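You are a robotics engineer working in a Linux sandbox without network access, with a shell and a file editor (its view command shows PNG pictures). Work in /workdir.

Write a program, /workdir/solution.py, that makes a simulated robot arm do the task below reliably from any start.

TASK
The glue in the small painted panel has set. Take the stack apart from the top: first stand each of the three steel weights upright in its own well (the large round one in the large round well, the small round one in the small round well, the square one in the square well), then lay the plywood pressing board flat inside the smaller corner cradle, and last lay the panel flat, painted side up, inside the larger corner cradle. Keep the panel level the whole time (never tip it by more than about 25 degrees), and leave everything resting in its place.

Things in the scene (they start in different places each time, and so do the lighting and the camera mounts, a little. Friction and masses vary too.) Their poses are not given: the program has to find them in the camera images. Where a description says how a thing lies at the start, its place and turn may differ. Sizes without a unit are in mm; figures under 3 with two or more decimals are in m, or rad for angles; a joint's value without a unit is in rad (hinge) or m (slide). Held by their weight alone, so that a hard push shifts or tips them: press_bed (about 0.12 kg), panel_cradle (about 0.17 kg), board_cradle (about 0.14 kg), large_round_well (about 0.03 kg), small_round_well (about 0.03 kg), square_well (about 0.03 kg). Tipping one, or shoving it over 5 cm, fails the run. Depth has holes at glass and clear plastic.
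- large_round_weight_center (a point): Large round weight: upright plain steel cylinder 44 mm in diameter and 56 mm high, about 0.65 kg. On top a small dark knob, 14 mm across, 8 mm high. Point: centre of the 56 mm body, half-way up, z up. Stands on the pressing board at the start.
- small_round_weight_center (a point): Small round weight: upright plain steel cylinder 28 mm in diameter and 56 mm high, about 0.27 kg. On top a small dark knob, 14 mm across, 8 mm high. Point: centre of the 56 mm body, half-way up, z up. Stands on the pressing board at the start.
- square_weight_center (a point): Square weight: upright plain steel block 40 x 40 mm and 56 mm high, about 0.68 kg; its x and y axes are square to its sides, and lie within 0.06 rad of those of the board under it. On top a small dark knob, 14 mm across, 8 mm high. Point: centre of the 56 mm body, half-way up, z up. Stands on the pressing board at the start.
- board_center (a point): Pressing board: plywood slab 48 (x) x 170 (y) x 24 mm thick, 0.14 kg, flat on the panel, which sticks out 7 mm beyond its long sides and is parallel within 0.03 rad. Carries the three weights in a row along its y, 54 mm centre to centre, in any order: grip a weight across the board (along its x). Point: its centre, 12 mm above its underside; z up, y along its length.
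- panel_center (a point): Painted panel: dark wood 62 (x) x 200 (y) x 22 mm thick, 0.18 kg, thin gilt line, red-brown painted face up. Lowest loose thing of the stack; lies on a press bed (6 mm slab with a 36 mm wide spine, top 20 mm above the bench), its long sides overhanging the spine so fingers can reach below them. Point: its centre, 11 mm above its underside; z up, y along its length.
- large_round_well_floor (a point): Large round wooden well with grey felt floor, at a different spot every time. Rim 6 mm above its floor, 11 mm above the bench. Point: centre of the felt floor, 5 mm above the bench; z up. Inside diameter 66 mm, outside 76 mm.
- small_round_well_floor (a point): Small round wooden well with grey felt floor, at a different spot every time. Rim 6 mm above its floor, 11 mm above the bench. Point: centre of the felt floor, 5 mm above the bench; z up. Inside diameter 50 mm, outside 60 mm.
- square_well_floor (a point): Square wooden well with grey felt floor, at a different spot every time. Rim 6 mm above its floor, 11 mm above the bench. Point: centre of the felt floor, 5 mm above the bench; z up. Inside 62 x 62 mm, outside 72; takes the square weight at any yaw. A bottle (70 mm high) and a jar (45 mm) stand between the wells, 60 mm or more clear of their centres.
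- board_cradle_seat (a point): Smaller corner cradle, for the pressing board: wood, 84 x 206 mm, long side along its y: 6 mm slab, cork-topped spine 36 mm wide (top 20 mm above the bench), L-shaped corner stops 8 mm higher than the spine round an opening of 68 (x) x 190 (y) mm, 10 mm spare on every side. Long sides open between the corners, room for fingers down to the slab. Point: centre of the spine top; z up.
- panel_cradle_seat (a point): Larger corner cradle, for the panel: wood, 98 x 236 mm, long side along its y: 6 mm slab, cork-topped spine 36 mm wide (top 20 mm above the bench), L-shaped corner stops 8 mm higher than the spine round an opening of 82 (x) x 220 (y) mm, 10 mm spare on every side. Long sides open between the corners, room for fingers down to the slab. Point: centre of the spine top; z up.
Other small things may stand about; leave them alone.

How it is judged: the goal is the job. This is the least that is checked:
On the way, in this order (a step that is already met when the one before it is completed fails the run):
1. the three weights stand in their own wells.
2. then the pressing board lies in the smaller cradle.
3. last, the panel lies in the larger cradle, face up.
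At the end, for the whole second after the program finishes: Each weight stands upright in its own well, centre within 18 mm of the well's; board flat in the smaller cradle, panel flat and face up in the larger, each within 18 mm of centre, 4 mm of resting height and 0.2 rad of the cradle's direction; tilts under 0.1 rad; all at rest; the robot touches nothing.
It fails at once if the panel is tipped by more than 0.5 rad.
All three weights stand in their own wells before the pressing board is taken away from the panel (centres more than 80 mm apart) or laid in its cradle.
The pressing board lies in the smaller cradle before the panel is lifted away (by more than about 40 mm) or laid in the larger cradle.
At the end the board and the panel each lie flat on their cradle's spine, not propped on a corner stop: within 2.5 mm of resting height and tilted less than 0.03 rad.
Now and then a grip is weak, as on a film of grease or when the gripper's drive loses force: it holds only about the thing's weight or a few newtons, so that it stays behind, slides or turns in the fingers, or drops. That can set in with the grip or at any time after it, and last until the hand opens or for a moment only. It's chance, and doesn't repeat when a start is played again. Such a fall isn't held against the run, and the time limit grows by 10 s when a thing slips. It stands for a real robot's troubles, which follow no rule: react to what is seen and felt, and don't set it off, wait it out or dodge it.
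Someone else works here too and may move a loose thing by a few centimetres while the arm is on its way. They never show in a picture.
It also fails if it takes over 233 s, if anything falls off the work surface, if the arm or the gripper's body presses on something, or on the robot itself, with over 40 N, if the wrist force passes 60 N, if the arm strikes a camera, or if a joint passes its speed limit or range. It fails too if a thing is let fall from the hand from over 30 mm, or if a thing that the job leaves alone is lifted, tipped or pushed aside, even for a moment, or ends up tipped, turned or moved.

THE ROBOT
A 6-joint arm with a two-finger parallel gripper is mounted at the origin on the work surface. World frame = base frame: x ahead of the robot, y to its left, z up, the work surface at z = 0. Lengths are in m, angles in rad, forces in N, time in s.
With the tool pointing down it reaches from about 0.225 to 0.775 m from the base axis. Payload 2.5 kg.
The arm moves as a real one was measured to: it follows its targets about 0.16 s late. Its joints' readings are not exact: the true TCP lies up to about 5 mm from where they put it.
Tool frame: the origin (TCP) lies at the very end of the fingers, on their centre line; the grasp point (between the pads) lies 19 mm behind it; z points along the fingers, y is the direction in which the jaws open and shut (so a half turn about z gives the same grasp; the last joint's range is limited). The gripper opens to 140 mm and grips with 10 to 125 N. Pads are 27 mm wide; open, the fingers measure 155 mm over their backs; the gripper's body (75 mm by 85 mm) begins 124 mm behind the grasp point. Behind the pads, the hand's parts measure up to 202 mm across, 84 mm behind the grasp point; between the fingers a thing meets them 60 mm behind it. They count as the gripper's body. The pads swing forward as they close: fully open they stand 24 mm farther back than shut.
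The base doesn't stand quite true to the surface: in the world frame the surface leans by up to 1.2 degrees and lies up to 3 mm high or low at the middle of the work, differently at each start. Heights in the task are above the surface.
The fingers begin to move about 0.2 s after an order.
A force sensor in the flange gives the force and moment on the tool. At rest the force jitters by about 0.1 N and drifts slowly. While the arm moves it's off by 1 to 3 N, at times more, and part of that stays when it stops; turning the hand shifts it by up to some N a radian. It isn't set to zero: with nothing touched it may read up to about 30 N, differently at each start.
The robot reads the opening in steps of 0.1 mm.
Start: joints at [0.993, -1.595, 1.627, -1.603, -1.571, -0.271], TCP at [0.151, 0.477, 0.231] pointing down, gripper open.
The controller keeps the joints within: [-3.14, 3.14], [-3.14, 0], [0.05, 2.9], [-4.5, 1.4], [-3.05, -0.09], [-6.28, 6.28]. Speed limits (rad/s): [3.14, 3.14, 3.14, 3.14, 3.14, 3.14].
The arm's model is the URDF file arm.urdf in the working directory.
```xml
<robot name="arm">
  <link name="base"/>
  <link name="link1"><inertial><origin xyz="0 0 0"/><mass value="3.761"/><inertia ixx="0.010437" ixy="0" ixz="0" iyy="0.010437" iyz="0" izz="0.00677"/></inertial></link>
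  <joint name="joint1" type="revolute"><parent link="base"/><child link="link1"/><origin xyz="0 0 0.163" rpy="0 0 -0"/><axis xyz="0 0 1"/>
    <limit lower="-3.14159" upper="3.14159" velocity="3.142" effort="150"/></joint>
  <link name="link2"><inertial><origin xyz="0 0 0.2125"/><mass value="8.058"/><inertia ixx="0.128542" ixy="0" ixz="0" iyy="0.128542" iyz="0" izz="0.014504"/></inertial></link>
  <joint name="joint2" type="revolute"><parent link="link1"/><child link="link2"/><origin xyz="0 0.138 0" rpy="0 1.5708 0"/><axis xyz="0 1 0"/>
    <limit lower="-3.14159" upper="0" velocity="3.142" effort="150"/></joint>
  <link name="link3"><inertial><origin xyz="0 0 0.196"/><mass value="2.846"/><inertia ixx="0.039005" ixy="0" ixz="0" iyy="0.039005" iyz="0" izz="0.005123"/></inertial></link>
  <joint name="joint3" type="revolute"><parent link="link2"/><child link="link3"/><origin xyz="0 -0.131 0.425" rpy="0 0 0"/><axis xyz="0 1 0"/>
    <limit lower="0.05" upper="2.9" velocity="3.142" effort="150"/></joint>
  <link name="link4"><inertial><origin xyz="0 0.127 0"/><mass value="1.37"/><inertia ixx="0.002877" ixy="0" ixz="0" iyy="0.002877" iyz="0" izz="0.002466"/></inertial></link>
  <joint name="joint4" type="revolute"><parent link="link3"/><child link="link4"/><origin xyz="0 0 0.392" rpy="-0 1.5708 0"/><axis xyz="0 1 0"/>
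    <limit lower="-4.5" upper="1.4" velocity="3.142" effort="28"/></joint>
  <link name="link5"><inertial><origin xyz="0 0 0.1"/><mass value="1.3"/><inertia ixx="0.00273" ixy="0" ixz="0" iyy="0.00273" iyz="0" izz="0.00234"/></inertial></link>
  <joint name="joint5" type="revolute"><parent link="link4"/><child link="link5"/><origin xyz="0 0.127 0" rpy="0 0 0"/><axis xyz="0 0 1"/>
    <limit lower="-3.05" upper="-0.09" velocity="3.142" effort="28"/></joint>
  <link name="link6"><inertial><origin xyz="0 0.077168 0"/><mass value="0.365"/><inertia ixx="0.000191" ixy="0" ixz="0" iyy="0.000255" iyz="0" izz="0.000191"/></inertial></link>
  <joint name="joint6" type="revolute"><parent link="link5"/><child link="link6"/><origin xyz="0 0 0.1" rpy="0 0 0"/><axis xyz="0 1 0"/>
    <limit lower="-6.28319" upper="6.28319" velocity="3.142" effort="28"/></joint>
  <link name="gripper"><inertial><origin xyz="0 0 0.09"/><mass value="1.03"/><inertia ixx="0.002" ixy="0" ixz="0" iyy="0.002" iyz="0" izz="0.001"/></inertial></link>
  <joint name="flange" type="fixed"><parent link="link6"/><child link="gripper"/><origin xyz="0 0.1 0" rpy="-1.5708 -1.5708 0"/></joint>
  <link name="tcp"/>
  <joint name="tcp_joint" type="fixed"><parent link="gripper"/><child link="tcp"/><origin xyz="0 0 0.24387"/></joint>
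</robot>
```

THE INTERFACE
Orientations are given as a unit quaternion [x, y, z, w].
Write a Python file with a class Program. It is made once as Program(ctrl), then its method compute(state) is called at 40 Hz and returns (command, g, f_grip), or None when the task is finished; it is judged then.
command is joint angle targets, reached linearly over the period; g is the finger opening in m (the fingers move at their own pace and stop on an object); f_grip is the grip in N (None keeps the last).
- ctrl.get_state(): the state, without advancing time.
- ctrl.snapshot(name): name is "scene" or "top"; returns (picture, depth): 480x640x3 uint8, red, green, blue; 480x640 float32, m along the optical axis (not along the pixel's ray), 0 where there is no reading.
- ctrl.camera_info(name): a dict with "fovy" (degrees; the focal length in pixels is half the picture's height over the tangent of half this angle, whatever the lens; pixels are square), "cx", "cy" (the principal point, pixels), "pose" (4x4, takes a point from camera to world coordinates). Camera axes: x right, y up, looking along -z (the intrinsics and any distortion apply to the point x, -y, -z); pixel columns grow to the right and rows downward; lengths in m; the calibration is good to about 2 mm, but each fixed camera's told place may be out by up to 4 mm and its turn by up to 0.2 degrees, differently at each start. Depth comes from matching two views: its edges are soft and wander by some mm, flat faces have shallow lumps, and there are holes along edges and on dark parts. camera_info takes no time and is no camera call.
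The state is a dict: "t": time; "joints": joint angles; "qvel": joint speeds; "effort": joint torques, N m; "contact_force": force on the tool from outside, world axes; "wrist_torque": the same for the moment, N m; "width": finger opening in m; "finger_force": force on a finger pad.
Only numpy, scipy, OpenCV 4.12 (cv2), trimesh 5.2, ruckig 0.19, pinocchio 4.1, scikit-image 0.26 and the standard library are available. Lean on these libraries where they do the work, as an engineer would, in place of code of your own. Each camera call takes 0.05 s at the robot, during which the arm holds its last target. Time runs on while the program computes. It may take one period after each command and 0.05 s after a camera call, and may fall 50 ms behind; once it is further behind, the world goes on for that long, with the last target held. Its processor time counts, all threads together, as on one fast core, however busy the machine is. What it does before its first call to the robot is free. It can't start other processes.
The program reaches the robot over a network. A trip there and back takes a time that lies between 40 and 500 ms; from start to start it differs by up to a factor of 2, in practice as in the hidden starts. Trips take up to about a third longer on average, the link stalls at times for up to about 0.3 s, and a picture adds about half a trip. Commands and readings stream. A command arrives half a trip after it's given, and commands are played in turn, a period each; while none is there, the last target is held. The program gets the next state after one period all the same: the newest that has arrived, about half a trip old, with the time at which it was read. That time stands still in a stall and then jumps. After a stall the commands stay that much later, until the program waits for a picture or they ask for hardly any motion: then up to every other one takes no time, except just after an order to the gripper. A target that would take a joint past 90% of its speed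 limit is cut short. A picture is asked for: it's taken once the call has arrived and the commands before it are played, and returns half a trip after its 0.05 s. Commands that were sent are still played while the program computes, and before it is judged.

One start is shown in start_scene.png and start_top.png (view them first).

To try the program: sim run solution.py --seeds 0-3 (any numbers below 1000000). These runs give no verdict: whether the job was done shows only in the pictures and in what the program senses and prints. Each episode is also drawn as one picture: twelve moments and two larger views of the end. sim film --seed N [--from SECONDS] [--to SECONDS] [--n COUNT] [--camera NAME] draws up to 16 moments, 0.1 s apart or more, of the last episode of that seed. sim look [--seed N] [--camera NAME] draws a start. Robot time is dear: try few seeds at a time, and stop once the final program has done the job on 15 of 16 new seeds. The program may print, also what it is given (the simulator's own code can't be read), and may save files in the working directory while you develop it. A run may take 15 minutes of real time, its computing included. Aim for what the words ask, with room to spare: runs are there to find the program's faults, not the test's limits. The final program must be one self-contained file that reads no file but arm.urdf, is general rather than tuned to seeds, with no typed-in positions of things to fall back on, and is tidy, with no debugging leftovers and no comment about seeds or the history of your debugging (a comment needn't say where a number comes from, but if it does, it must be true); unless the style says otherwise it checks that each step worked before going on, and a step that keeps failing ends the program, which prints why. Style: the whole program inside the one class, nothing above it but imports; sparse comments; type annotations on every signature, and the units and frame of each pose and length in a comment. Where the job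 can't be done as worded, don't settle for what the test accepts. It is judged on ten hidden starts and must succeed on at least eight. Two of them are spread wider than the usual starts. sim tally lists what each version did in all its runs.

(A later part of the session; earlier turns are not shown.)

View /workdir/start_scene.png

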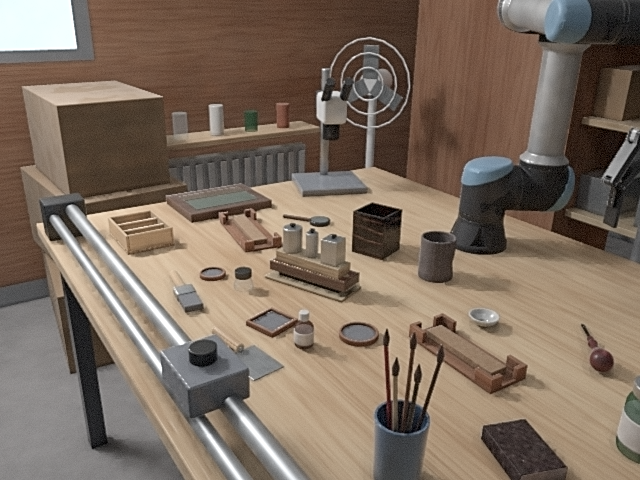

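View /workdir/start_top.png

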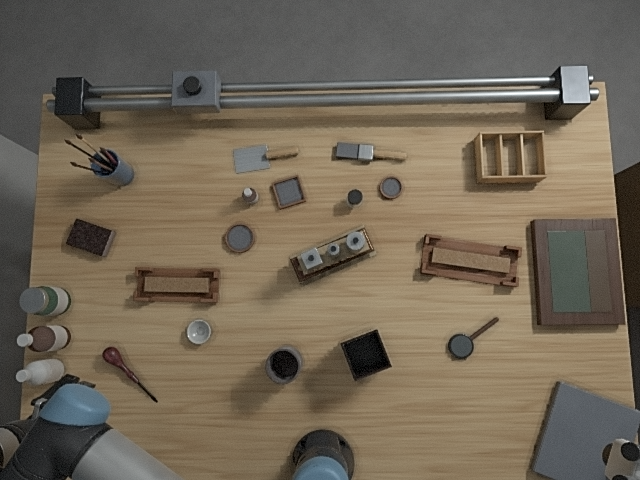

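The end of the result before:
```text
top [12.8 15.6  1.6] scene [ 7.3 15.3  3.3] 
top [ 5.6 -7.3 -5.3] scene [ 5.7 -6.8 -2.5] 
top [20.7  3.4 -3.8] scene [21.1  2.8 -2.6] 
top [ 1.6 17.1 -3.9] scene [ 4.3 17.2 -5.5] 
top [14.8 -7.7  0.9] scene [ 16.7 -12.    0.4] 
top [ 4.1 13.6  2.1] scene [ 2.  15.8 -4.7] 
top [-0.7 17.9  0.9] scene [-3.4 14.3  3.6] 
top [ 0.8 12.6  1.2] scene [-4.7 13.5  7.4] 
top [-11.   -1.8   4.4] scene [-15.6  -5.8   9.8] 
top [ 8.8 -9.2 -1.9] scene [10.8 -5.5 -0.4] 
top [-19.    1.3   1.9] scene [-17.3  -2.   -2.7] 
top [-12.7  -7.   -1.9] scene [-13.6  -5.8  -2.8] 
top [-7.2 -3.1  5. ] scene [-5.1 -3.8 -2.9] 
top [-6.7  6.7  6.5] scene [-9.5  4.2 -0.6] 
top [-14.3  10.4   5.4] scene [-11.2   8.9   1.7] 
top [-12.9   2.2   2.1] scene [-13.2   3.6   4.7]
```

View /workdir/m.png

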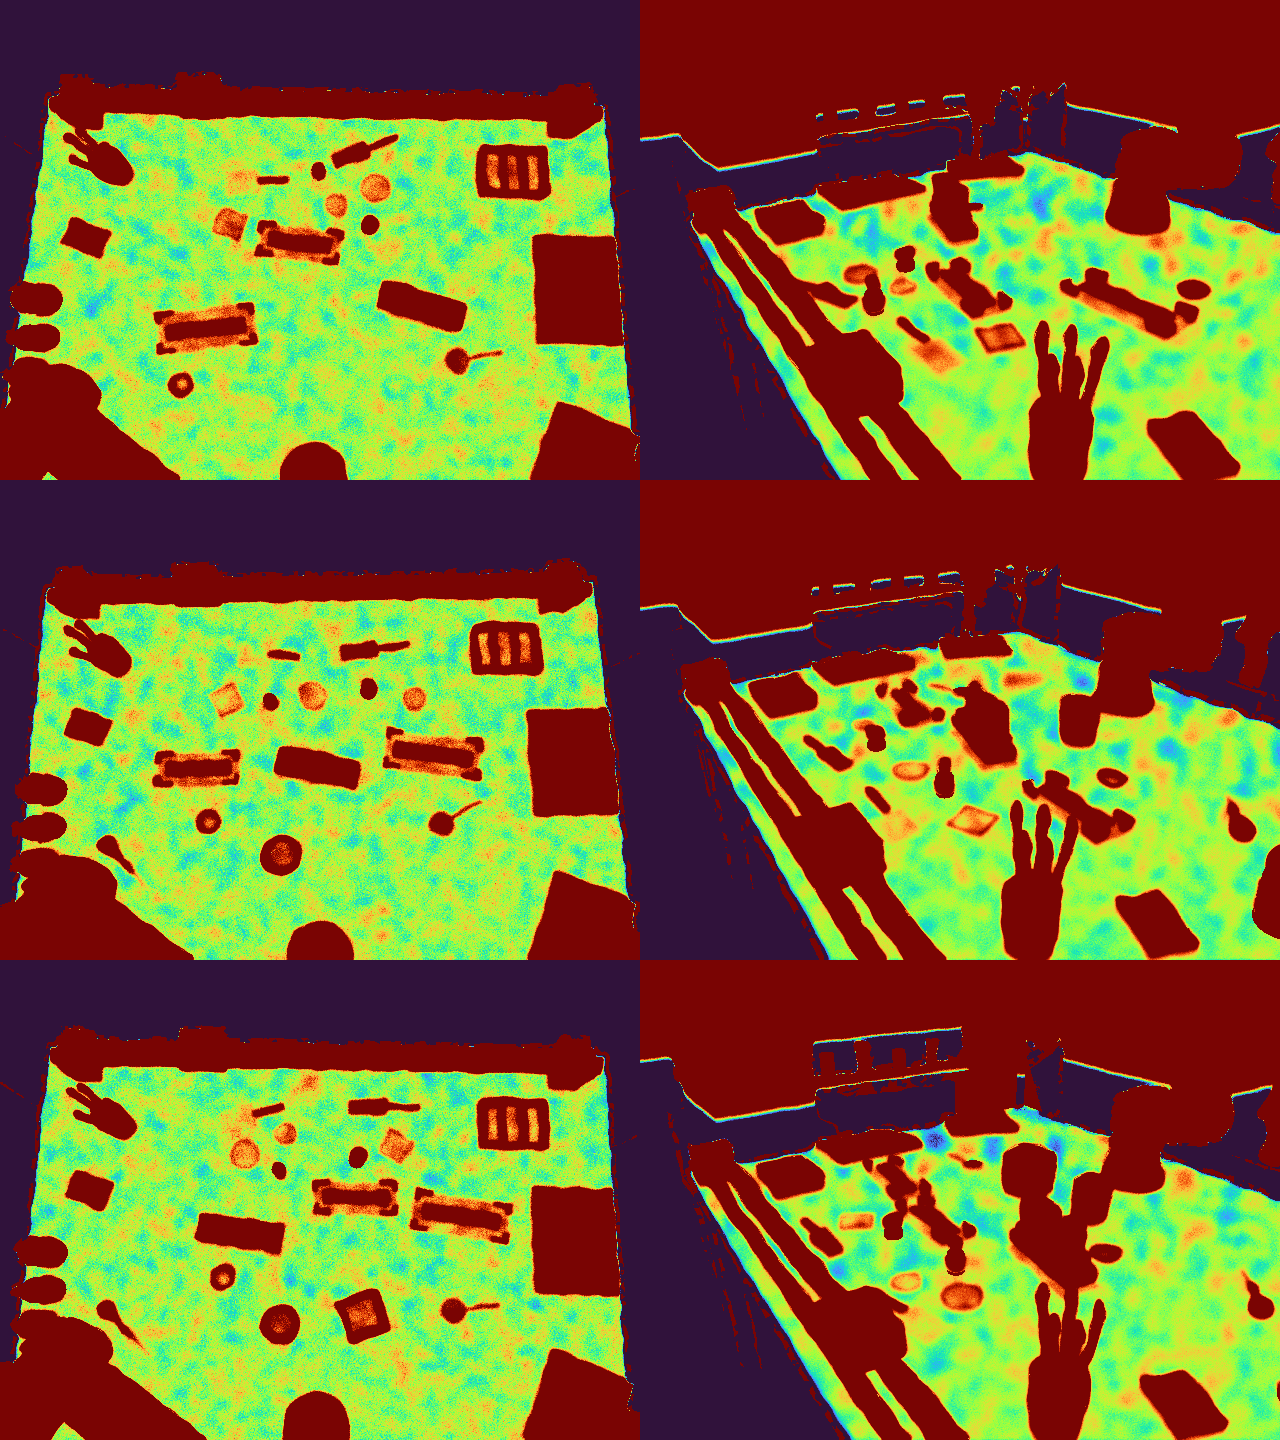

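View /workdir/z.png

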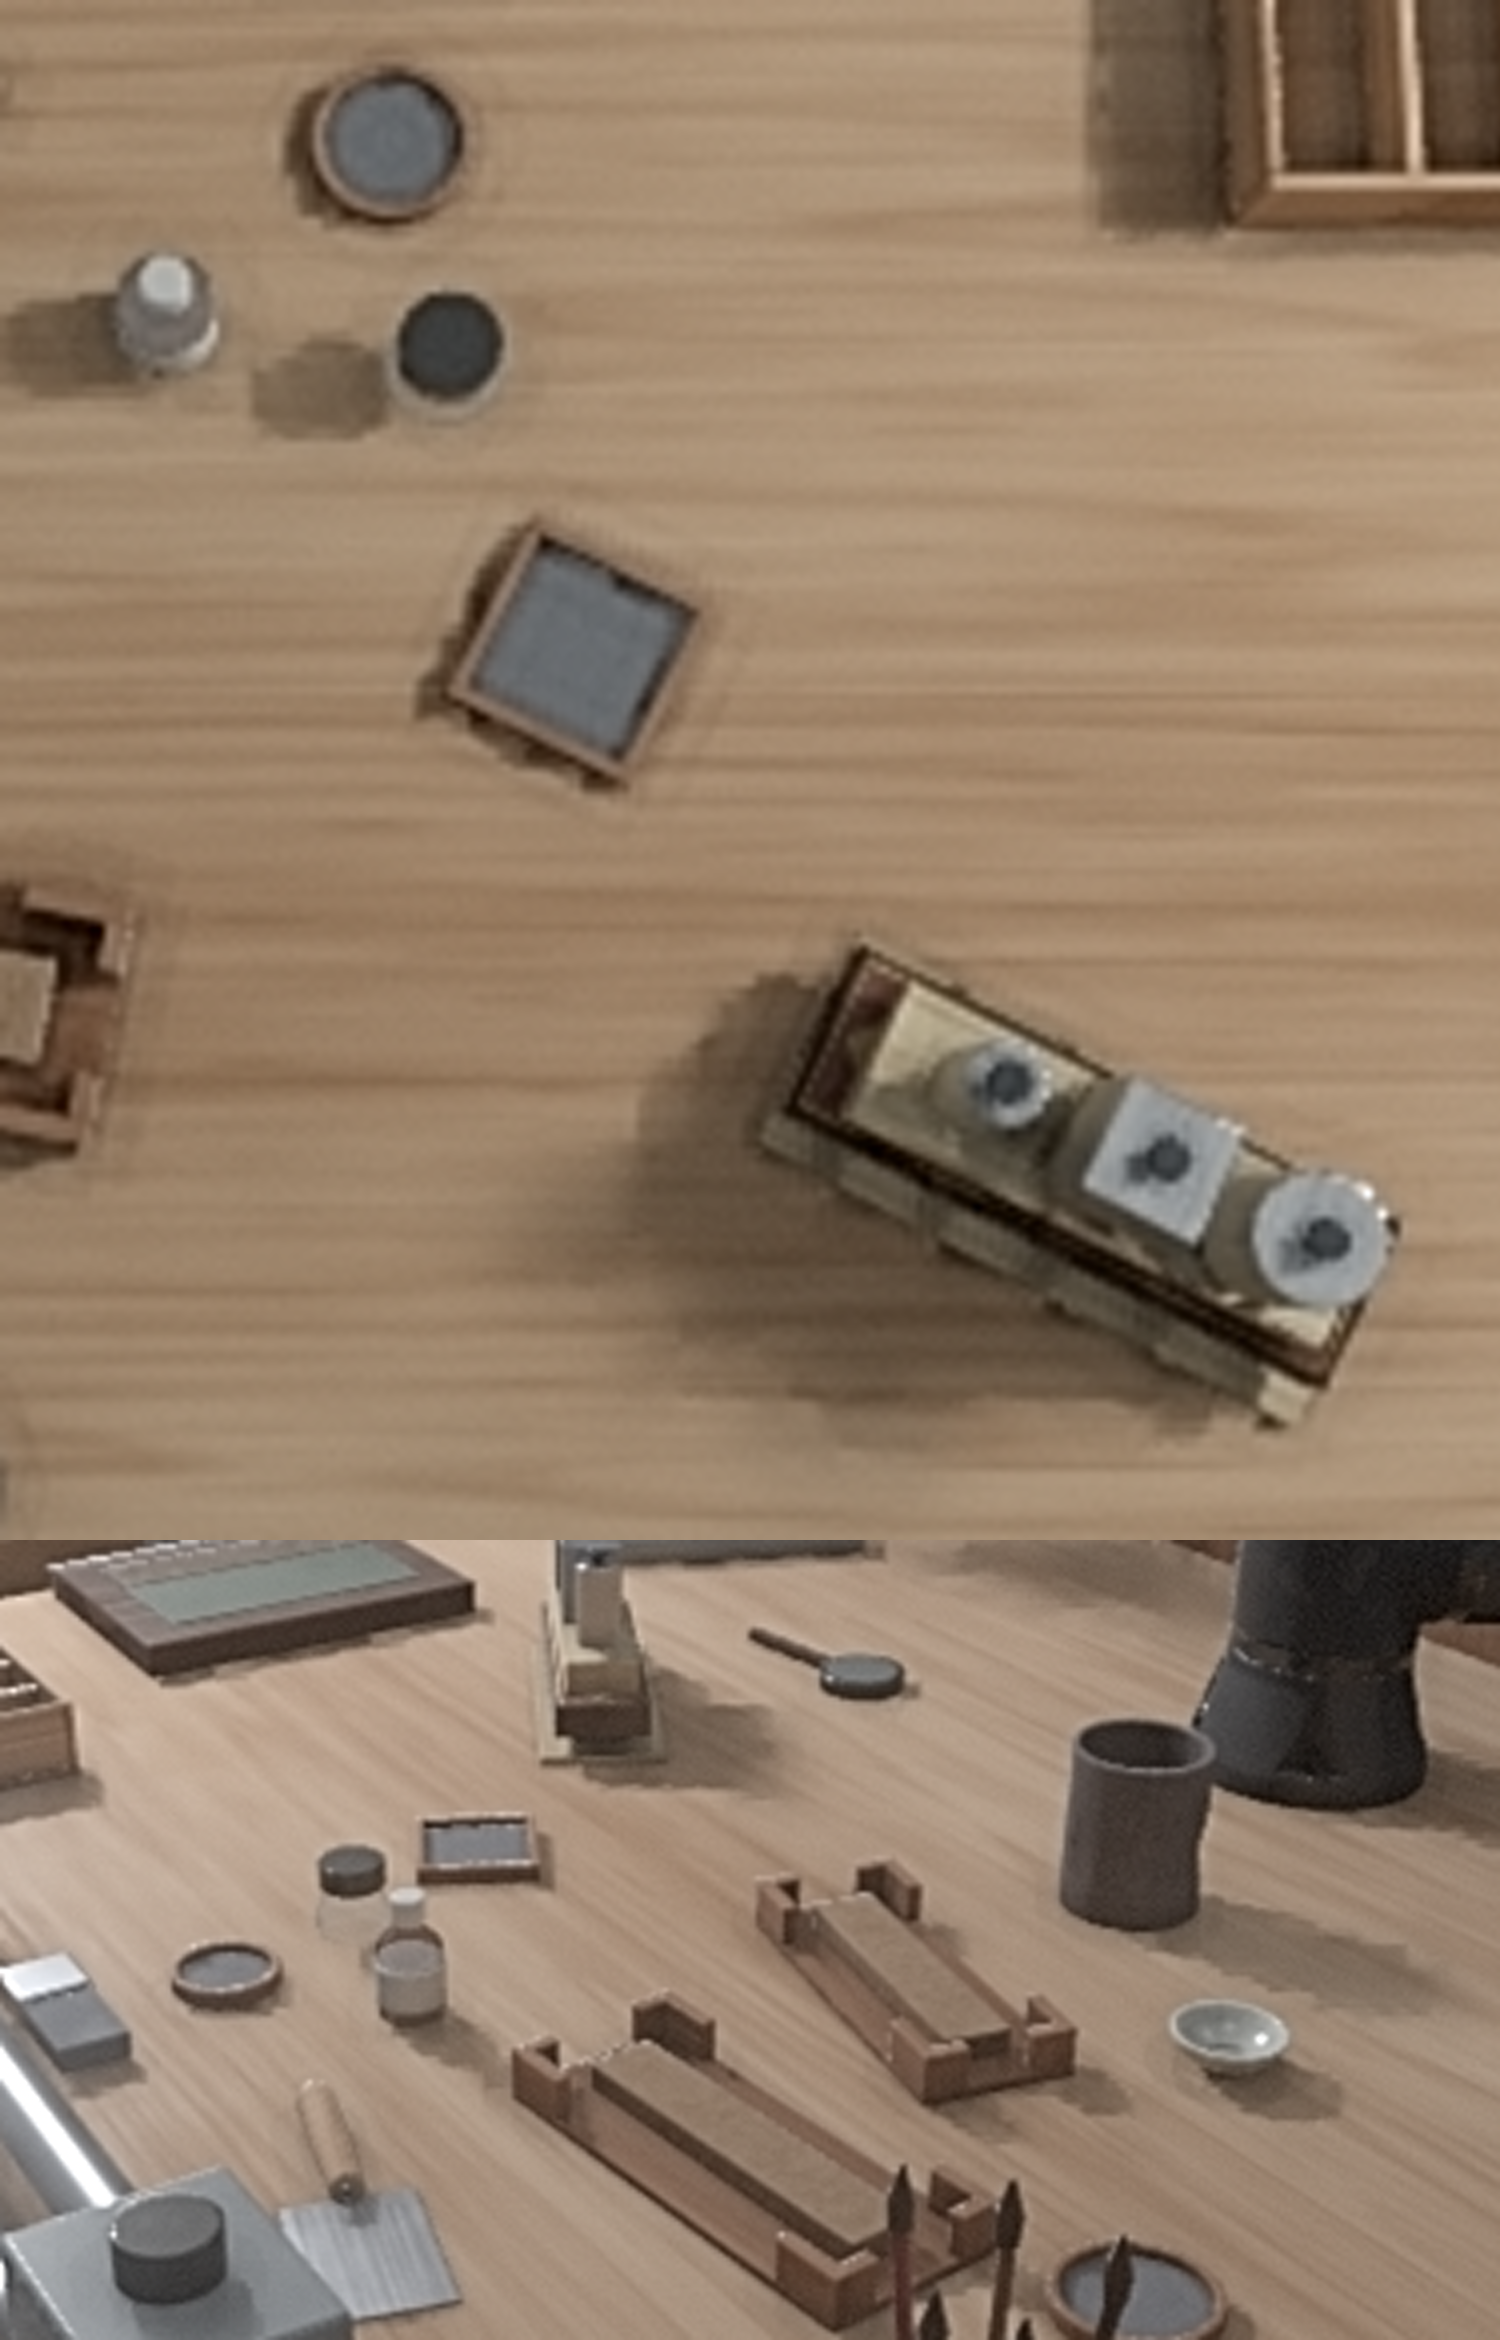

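```bash
cd /workdir; cat > probe.py <<'E'
import numpy as np, pickle, pinocchio as pin
from scipy.spatial.transform import Rotation as Ro
class Program:
    def __init__(s, ctrl):
        s.c=ctrl; s.m=pin.buildModelFromUrdf('arm.urdf'); s.d=s.m.createData(); s.f=s.m.getFrameId('tcp'); s.g=.14; s.F=20; s.log=[]; s.pics=[]; s.gen=None; s.tag=''
    def fk(s,q):
        pin.framesForwardKinematics(s.m,s.d,q); return s.d.oMf[s.f].copy()
    def ik(s,T,q):
        q=q.copy()
        for i in range(20):
            e=pin.log6(s.fk(q).actInv(T)).vector
            if abs(e).max()<1e-6: break
            q+=np.linalg.solve(pin.computeFrameJacobian(s.m,s.d,q,s.f),e)
        return q
    def go(s,p,yaw,T,tilt=None,stop=None):
        R=np.array([[-np.sin(yaw),np.cos(yaw),0],[np.cos(yaw),np.sin(yaw),0],[0,0,-1]]).T; R=R[:,[0,1,2]]
        R=np.column_stack([[-np.sin(yaw),np.cos(yaw),0],[np.cos(yaw),np.sin(yaw),0],[0,0,-1]])
        if tilt is not None: R=Ro.from_rotvec(tilt).as_matrix()@R
        A=s.fk(s.q); w=pin.log3(A.rotation.T@R); n=int(T*40)
        for i in range(1,n+1):
            u=i/n
            if stop is None: u=u**3*(10-15*u+6*u*u)
            elif stop(): return
            s.q=s.ik(pin.SE3(A.rotation@pin.exp3(w*u),A.translation+(np.array(p)-A.translation)*u),s.q); yield
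    def wait(s,T):
        for i in range(int(T*40)): yield
    def pic(s):
        yield from s.wait(.5)
        s.pics.append((s.q.copy(),s.c.snapshot('top'),s.c.snapshot('scene')))
    def run(s):
        s.g=0
        yield from s.go([.35,.3,.25],0,2)
        yield from s.go([.5,-.1,.25],0,2)
        yield from s.go([.48,-.1,.03],0,2); yield from s.pic()
        f0=s.s['contact_force'][2]; s.tag='touch'
        yield from s.go([.48,-.1,-.015],0,10,stop=lambda: s.s['contact_force'][2]-f0>6)
        yield from s.wait(1); s.tag=''
        yield from s.go([.48,-.1,.2],0,1.5)
        for p,yaw,t in [([.6,-.3,.16],0,None),([.6,.3,.16],0,None),([.65,0,.16],1.57,None),([.55,0,.16],0,[0,-.5,0]),([.5,.3,.16],0,[0,-.5,0])]:
            yield from s.go(p,yaw,2.2,t); yield from s.pic()
        s.g=.14
        yield from s.go([.6,-.3,.16],1.0,2.5); yield from s.pic()
        s.g=.06
        yield from s.wait(1); yield from s.pic()
        i=s.c.camera_info('top'); 
        dep=s.pics[0][1][1]; u,v=110+1106/3-.33,130+621/3-.33; f=240/np.tan(np.radians(i['fovy'])/2)
        r=i['pose'][:3,:3]@[(u-i['cx'])/f,-(v-i['cy'])/f,-1]; o=i['pose'][:3,3]; p=o+r*(.128-o[2])/r[2]; print(p)
        yaw=-.45; s.g=.075
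        yield from s.go([p[0]+.004,p[1],.17],yaw,2); yield from s.pic()
        yield from s.go([p[0]+.004,p[1],.078],yaw,1.5); yield from s.pic()
        s.tag='close'; s.F=40
        for g in np.linspace(.075,.03,70):
            s.g=g; yield
        yield from s.wait(1); s.tag='lift'
        yield from s.go([p[0]+.004,p[1],.11],yaw,1); yield from s.pic(); yield from s.wait(.5)
        s.tag='lower';f0=s.s['contact_force'][2]
        yield from s.go([p[0]+.004,p[1],.084],yaw,1)
        yield from s.go([p[0]+.004,p[1],.072],yaw,2,stop=lambda: s.s['contact_force'][2]-f0>5)
        yield from s.wait(1); s.tag='open'; s.g=.075
        yield from s.wait(1.5)
        yield from s.go([p[0],p[1],.2],yaw,1)
        pickle.dump((s.log,s.pics),open('data/probe.pkl','wb'))
    def compute(s, st):
        s.s=st
        if s.gen is None: s.q=st['joints'].copy(); s.gen=s.run()
        s.log.append((s.tag,st,s.fk(st['joints']).translation,s.fk(s.q).translation,s.g))
        try: next(s.gen)
        except StopIteration: return None
        return s.q,s.g,s.F
E
time sim run probe.py --seeds 0
cat > v3.py <<'E'
import pickle,numpy as np,cv2
log,pics=pickle.load(open('data/probe.pkl','rb'))
np.set_printoptions(precision=3,suppress=True,linewidth=200)
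for tag,a,b,k in(('touch',-75,None,3),('close',0,None,4),('lift',0,None,5),('lower',20,None,4),('open',0,None,5)):
    print(tag)
    for l in [l for l in log if l[0]==tag][a:b:k]:
        s=l[1];print('%.2f z %.2f cmd %.2f g %.1f w %.1f ff %.1f'%(s['t'],l[2][2]*1e3,l[3][2]*1e3,l[4]*1e3,s['width']*1e3,s['finger_force']),s['contact_force'],s['wrist_torque'])
ims=[np.hstack([p[1][0],p[2][0]])[...,::-1] for p in pics]
cv2.imwrite('m.png',np.vstack([np.hstack(ims[i:i+2]) for i in range(0,10,2)]))
E
python v3.py
```

View /workdir/m.png

```text
seed 0: ran (58.01 s)
  peaks (forces smoothed over 0.04 s; joint_speed as a share of its limit): {'wrist_N': 52.69, 'joint_speed': 0.54}
  printed:
    [ 0.32117406 -0.37148364  0.128     ]
seed 0 drawn, picture: /workdir/pics/film_17_0.png
1 run
touch
12.76 z 6.75 cmd 4.80 g 0.0 w 0.0 ff 0.0 [  1.974   7.936 -12.101] [ 0.235 -0.173 -0.077]
12.83 z 6.40 cmd 4.46 g 0.0 w 0.0 ff 0.0 [  2.127   7.931 -12.129] [ 0.227 -0.177 -0.076]
12.88 z 6.21 cmd 4.13 g 0.0 w 0.0 ff 0.0 [  1.968   8.014 -12.185] [ 0.221 -0.174 -0.081]
12.95 z 5.89 cmd 3.79 g 0.0 w 0.0 ff 0.0 [  1.935   7.637 -12.241] [ 0.216 -0.186 -0.074]
13.05 z 5.43 cmd 3.45 g 0.0 w 0.0 ff 0.0 [  2.171   7.593 -12.169] [ 0.213 -0.183 -0.075]
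13.12 z 5.10 cmd 3.11 g 0.0 w 0.0 ff 0.0 [  2.087   7.686 -12.014] [ 0.227 -0.17  -0.087]
13.21 z 4.72 cmd 2.78 g 0.0 w 0.0 ff 0.0 [  2.132   7.612 -12.119] [ 0.215 -0.172 -0.082]
13.28 z 4.38 cmd 2.44 g 0.0 w 0.0 ff 0.0 [  1.854   7.309 -12.3  ] [ 0.205 -0.171 -0.065]
13.34 z 4.12 cmd 2.10 g 0.0 w 0.0 ff 0.0 [  1.648   7.605 -12.139] [ 0.209 -0.151 -0.073]
13.40 z 3.85 cmd 1.76 g 0.0 w 0.0 ff 0.0 [  1.541   7.588 -12.187] [ 0.213 -0.163 -0.082]
13.52 z 3.33 cmd 1.43 g 0.0 w 0.0 ff 0.0 [  1.43    8.024 -12.009] [ 0.226 -0.154 -0.08 ]
13.59 z 3.03 cmd 1.09 g 0.0 w -0.0 ff 2.6 [-0.019  8.445 -6.964] [ 0.536  0.404 -0.064]
13.67 z 2.95 cmd 0.98 g 0.0 w -0.0 ff 6.7 [-3.35   9.83   1.212] [ 1.08   1.6   -0.035]
13.72 z 2.91 cmd 0.98 g 0.0 w 0.0 ff 9.8 [-6.253 10.68   7.329] [ 1.48   2.488 -0.029]
13.78 z 2.86 cmd 0.98 g 0.0 w 0.0 ff 12.4 [-8.246 11.758 12.613] [ 1.831  3.261 -0.028]
13.88 z 2.78 cmd 0.98 g 0.0 w 0.0 ff 18.1 [-13.002  13.846  23.84 ] [ 2.596  4.954 -0.038]
13.95 z 2.73 cmd 0.98 g 0.0 w 0.0 ff 21.4 [-16.256  15.207  30.759] [ 3.025  5.955 -0.036]
14.03 z 2.70 cmd 0.98 g 0.0 w 0.0 ff 23.2 [-17.815  15.959  34.358] [ 3.272  6.538 -0.034]
14.11 z 2.71 cmd 0.98 g 0.0 w 0.0 ff 23.7 [-18.315  16.106  35.306] [ 3.351  6.725 -0.03 ]
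14.17 z 2.71 cmd 0.98 g 0.0 w 0.0 ff 23.8 [-18.478  16.242  35.561] [ 3.362  6.774 -0.043]
14.27 z 2.70 cmd 0.98 g 0.0 w 0.0 ff 23.9 [-18.803  15.961  35.804] [ 3.379  6.805 -0.04 ]
14.32 z 2.70 cmd 0.98 g 0.0 w 0.0 ff 23.9 [-18.425  16.189  35.63 ] [ 3.383  6.803 -0.026]
14.40 z 2.70 cmd 0.98 g 0.0 w 0.0 ff 23.9 [-18.465  16.138  35.615] [ 3.385  6.822 -0.032]
14.49 z 2.70 cmd 0.98 g 0.0 w 0.0 ff 23.9 [-18.527  16.169  35.626] [ 3.379  6.82  -0.025]
14.56 z 2.70 cmd 0.98 g 0.0 w 0.0 ff 23.9 [-18.587  15.97   35.924] [ 3.378  6.827 -0.036]
close
45.77 z 78.00 cmd 78.00 g 75.0 w 75.0 ff 0.0 [  5.088   7.026 -12.541] [ 0.149 -0.251 -0.08 ]
45.90 z 78.01 cmd 78.00 g 72.4 w 75.0 ff 0.0 [  5.094   7.323 -12.55 ] [ 0.15  -0.237 -0.086]
46.00 z 78.00 cmd 78.00 g 69.8 w 75.0 ff 0.0 [  4.911   7.263 -12.527] [ 0.158 -0.241 -0.079]
46.07 z 78.00 cmd 78.00 g 67.2 w 75.0 ff 0.0 [  4.876   7.393 -12.754] [ 0.155 -0.238 -0.083]
46.12 z 77.99 cmd 78.00 g 64.6 w 75.0 ff 0.0 [  4.844   7.131 -12.33 ] [ 0.155 -0.236 -0.087]
46.28 z 78.00 cmd 78.00 g 62.0 w 73.3 ff 0.0 [  4.994   7.223 -12.346] [ 0.155 -0.236 -0.083]
46.40 z 78.00 cmd 78.00 g 59.3 w 70.5 ff 0.0 [  4.98    7.317 -12.455] [ 0.163 -0.239 -0.086]
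46.49 z 78.00 cmd 78.00 g 56.7 w 68.7 ff 0.0 [  4.962   7.244 -12.628] [ 0.15  -0.229 -0.092]
46.55 z 78.00 cmd 78.00 g 54.1 w 67.3 ff 0.0 [  5.061   7.353 -12.238] [ 0.147 -0.24  -0.084]
46.69 z 78.00 cmd 78.00 g 51.5 w 63.4 ff 0.0 [  4.965   7.296 -12.355] [ 0.151 -0.239 -0.083]
46.80 z 78.01 cmd 78.00 g 48.9 w 60.7 ff 0.0 [  4.965   7.283 -12.526] [ 0.156 -0.254 -0.071]
46.90 z 78.00 cmd 78.00 g 46.3 w 58.2 ff 0.0 [  5.      7.066 -12.553] [ 0.156 -0.245 -0.081]
47.00 z 78.01 cmd 78.00 g 43.7 w 55.6 ff 0.7 [  3.703   7.921 -11.022] [ 0.339  0.207 -0.093]
47.08 z 78.03 cmd 78.00 g 41.1 w 53.2 ff 1.3 [ 2.346  8.448 -9.836] [ 0.542  0.658 -0.094]
47.17 z 78.03 cmd 78.00 g 38.5 w 51.1 ff 1.0 [  2.535   8.362 -10.554] [ 0.457  0.511 -0.096]
47.30 z 78.03 cmd 78.00 g 35.9 w 47.8 ff 0.7 [  3.632   7.929 -10.925] [ 0.317  0.193 -0.09 ]
47.39 z 78.05 cmd 78.00 g 33.3 w 45.3 ff 1.0 [  2.463   8.308 -10.313] [ 0.471  0.504 -0.096]
47.45 z 78.05 cmd 78.00 g 30.7 w 43.9 ff 3.3 [ 3.834  8.089 -8.83 ] [ 0.503  0.37  -0.089]
47.60 z 78.26 cmd 78.00 g 30.0 w 42.6 ff 38.9 [ 2.855  9.285 -6.495] [ 0.854  0.635 -0.113]
47.69 z 78.26 cmd 78.00 g 30.0 w 42.6 ff 38.9 [ 2.872  9.24  -6.509] [ 0.859  0.635 -0.108]
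47.75 z 78.27 cmd 78.00 g 30.0 w 42.6 ff 38.9 [ 2.832  9.293 -6.496] [ 0.87   0.659 -0.104]
47.90 z 78.26 cmd 78.00 g 30.0 w 42.6 ff 38.9 [ 2.857  9.139 -6.526] [ 0.869  0.635 -0.099]
47.98 z 78.27 cmd 78.00 g 30.0 w 42.6 ff 38.9 [ 2.719  9.283 -6.581] [ 0.858  0.64  -0.112]
48.10 z 78.26 cmd 78.00 g 30.0 w 42.6 ff 38.9 [ 2.888  9.25  -6.469] [ 0.863  0.645 -0.105]
48.17 z 78.26 cmd 78.00 g 30.0 w 42.6 ff 38.9 [ 2.942  9.243 -6.454] [ 0.872  0.646 -0.102]
48.30 z 78.26 cmd 78.00 g 30.0 w 42.6 ff 38.9 [ 2.787  9.223 -6.311] [ 0.862  0.639 -0.099]
48.37 z 78.26 cmd 78.00 g 30.0 w 42.6 ff 38.9 [ 2.782  9.339 -6.534] [ 0.859  0.649 -0.099]
48.48 z 78.26 cmd 78.00 g 30.0 w 42.6 ff 38.9 [ 2.769  9.232 -6.612] [ 0.859  0.654 -0.101]
lift
48.55 z 78.26 cmd 78.00 g 30.0 w 42.6 ff 38.9 [ 2.777  9.225 -6.419] [ 0.859  0.644 -0.102]
48.67 z 78.26 cmd 78.85 g 30.0 w 42.6 ff 38.9 [ 2.977  9.141 -6.373] [ 0.869  0.649 -0.105]
48.77 z 78.26 cmd 82.21 g 30.0 w 42.6 ff 38.9 [ 2.859  9.202 -6.564] [ 0.871  0.663 -0.105]
48.92 z 78.33 cmd 88.16 g 30.0 w 42.6 ff 39.2 [  3.376   8.019 -10.556] [ 0.446  0.402 -0.096]
49.05 z 78.96 cmd 95.50 g 30.0 w 42.6 ff 39.9 [  4.96    7.323 -19.345] [ 0.238 -0.252 -0.09 ]
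49.10 z 79.97 cmd 102.47 g 30.0 w 42.6 ff 39.9 [  4.835   7.11  -19.175] [ 0.207 -0.26  -0.083]
49.28 z 87.24 cmd 107.47 g 30.0 w 42.6 ff 39.9 [  4.868   7.548 -19.354] [ 0.214 -0.259 -0.09 ]
49.39 z 93.21 cmd 109.73 g 30.0 w 42.6 ff 39.9 [  4.885   7.457 -19.142] [ 0.218 -0.264 -0.083]
49.54 z 101.31 cmd 110.00 g 30.0 w 42.6 ff 39.9 [  4.775   7.493 -18.867] [ 0.223 -0.262 -0.085]
49.62 z 104.66 cmd 110.00 g 30.0 w 42.1 ff 46.4 [  4.828   7.62  -19.337] [ 0.228 -0.256 -0.079]
49.79 z 108.44 cmd 110.00 g 30.0 w 42.1 ff 46.4 [  4.718   7.759 -18.911] [ 0.217 -0.262 -0.088]
49.91 z 109.24 cmd 110.00 g 30.0 w 42.1 ff 46.4 [  5.104   7.21  -19.139] [ 0.198 -0.264 -0.08 ]
50.73 z 109.47 cmd 110.00 g 30.0 w 42.1 ff 46.4 [  4.84    7.199 -18.995] [ 0.205 -0.266 -0.083]
50.93 z 109.48 cmd 110.00 g 30.0 w 42.1 ff 46.4 [  5.002   7.225 -19.142] [ 0.194 -0.262 -0.084]
51.01 z 109.47 cmd 110.00 g 30.0 w 42.1 ff 46.4 [  5.051   7.227 -18.856] [ 0.217 -0.261 -0.088]
51.18 z 109.48 cmd 110.00 g 30.0 w 42.1 ff 46.4 [  4.986   7.298 -19.044] [ 0.197 -0.263 -0.079]
lower
51.81 z 108.71 cmd 95.78 g 30.0 w 42.1 ff 46.4 [  5.317   7.133 -18.774] [ 0.205 -0.268 -0.078]
51.93 z 106.28 cmd 91.16 g 30.0 w 42.1 ff 46.4 [  4.414   7.215 -19.035] [ 0.2   -0.264 -0.087]
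52.01 z 103.85 cmd 87.42 g 30.0 w 42.1 ff 46.4 [  5.038   6.976 -18.436] [ 0.204 -0.257 -0.079]
52.10 z 100.28 cmd 85.05 g 30.0 w 42.1 ff 46.4 [  4.853   7.566 -18.622] [ 0.207 -0.248 -0.089]
52.23 z 94.61 cmd 84.10 g 30.0 w 42.1 ff 46.4 [  4.707   7.991 -18.72 ] [ 0.218 -0.266 -0.077]
52.32 z 91.05 cmd 83.85 g 30.0 w 42.1 ff 46.4 [  4.567   7.036 -18.728] [ 0.209 -0.263 -0.086]
52.43 z 87.03 cmd 83.25 g 30.0 w 42.1 ff 46.4 [  4.327   7.248 -18.564] [ 0.208 -0.232 -0.079]
52.50 z 85.41 cmd 82.65 g 30.0 w 42.1 ff 46.4 [  5.03    7.175 -18.771] [ 0.218 -0.253 -0.084]
52.63 z 83.86 cmd 82.05 g 30.0 w 42.1 ff 46.4 [  5.052   7.333 -18.596] [ 0.211 -0.261 -0.082]
52.73 z 83.30 cmd 81.45 g 30.0 w 42.1 ff 46.4 [  5.096   7.276 -18.855] [ 0.203 -0.263 -0.087]
52.83 z 82.77 cmd 80.85 g 30.0 w 42.1 ff 46.4 [  5.301   7.302 -18.653] [ 0.206 -0.266 -0.085]
52.92 z 82.20 cmd 80.25 g 30.0 w 42.1 ff 46.8 [  5.092   8.327 -14.187] [ 0.535 -0.158 -0.098]
53.02 z 82.05 cmd 80.10 g 30.0 w 42.1 ff 47.4 [ 4.643  9.848 -7.576] [ 0.913  0.074 -0.123]
53.13 z 81.89 cmd 80.10 g 30.0 w 42.1 ff 48.0 [ 4.283 11.328  0.023] [ 1.36  0.32 -0.15]
53.23 z 81.76 cmd 80.10 g 30.0 w 42.1 ff 48.6 [ 4.273 12.363  6.464] [ 1.688  0.525 -0.167]
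53.33 z 81.68 cmd 80.10 g 30.0 w 42.1 ff 49.0 [ 3.948 13.174 11.16 ] [ 1.934  0.667 -0.166]
53.41 z 81.66 cmd 80.10 g 30.0 w 42.1 ff 49.1 [ 3.843 13.615 12.113] [ 1.999  0.724 -0.17 ]
53.47 z 81.66 cmd 80.10 g 30.0 w 42.1 ff 49.1 [ 3.761 13.594 12.483] [ 2.02   0.735 -0.168]
53.61 z 81.65 cmd 80.10 g 30.0 w 42.1 ff 49.1 [ 3.693 13.559 12.645] [ 2.036  0.753 -0.172]
53.70 z 81.65 cmd 80.10 g 30.0 w 42.1 ff 49.1 [ 3.765 13.71  12.673] [ 2.036  0.756 -0.172]
53.83 z 81.65 cmd 80.10 g 30.0 w 42.1 ff 49.1 [ 3.79  13.427 12.529] [ 2.05   0.758 -0.171]
53.88 z 81.65 cmd 80.10 g 30.0 w 42.1 ff 49.1 [ 3.816 13.694 12.549] [ 2.05   0.758 -0.171]
open
53.93 z 81.64 cmd 80.10 g 75.0 w 42.1 ff 49.1 [ 3.629 13.489 12.627] [ 2.051  0.751 -0.17 ]
54.11 z 81.65 cmd 80.10 g 75.0 w 42.1 ff 49.1 [ 3.761 13.639 12.567] [ 2.052  0.755 -0.171]
54.20 z 81.65 cmd 80.10 g 75.0 w 42.1 ff 49.1 [ 3.84  13.588 12.672] [ 2.044  0.755 -0.166]
54.35 z 81.65 cmd 80.10 g 75.0 w 42.1 ff 49.1 [ 3.665 13.584 12.751] [ 2.048  0.761 -0.169]
54.48 z 80.28 cmd 80.10 g 75.0 w 66.6 ff 0.0 [  5.109   7.622 -12.268] [ 0.186 -0.228 -0.073]
54.56 z 80.14 cmd 80.10 g 75.0 w 75.0 ff 0.0 [  5.089   7.746 -12.208] [ 0.171 -0.247 -0.09 ]
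54.73 z 80.10 cmd 80.10 g 75.0 w 75.0 ff 0.0 [  4.94    7.838 -12.273] [ 0.167 -0.25  -0.093]
54.84 z 80.11 cmd 80.10 g 75.0 w 75.0 ff 0.0 [  5.198   7.627 -12.31 ] [ 0.168 -0.249 -0.085]
54.98 z 80.10 cmd 80.10 g 75.0 w 75.0 ff 0.0 [  4.902   7.755 -12.063] [ 0.184 -0.24  -0.092]
55.11 z 80.10 cmd 80.10 g 75.0 w 75.0 ff 0.0 [  5.002   7.609 -12.077] [ 0.172 -0.234 -0.09 ]
55.22 z 80.10 cmd 80.10 g 75.0 w 75.0 ff 0.0 [  4.842   7.652 -12.391] [ 0.178 -0.248 -0.084]
55.36 z 80.10 cmd 80.10 g 75.0 w 75.0 ff 0.0 [  4.783   7.606 -12.086] [ 0.177 -0.241 -0.093]
55.42 z 80.10 cmd 80.12 g 75.0 w 75.0 ff 0.0 [  4.867   7.745 -12.203] [ 0.163 -0.244 -0.095]
55.61 z 80.10 cmd 83.29 g 75.0 w 75.0 ff 0.0 [  5.103   7.93  -12.421] [ 0.172 -0.242 -0.087]
55.71 z 80.10 cmd 95.88 g 75.0 w 75.0 ff 0.0 [  4.914   7.589 -12.233] [ 0.179 -0.239 -0.097]
55.83 z 80.24 cmd 118.16 g 75.0 w 75.0 ff 0.0 [  5.102   7.696 -12.548] [ 0.167 -0.241 -0.084]
55.98 z 84.58 cmd 145.66 g 75.0 w 75.0 ff 0.0 [  4.263   7.421 -13.427] [ 0.167 -0.237 -0.082]
56.09 z 94.86 cmd 171.80 g 75.0 w 75.0 ff 0.0 [  5.105   6.644 -13.992] [ 0.138 -0.256 -0.084]
56.23 z 118.26 cmd 190.54 g 75.0 w 75.0 ff 0.0 [  5.058   7.23  -14.119] [ 0.165 -0.257 -0.096]
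56.34 z 140.79 cmd 198.97 g 75.0 w 75.0 ff 0.0 [  5.067   7.794 -13.602] [ 0.154 -0.253 -0.078]

real	0m55.336s
user	0m0.026s
sys	0m0.004s
```

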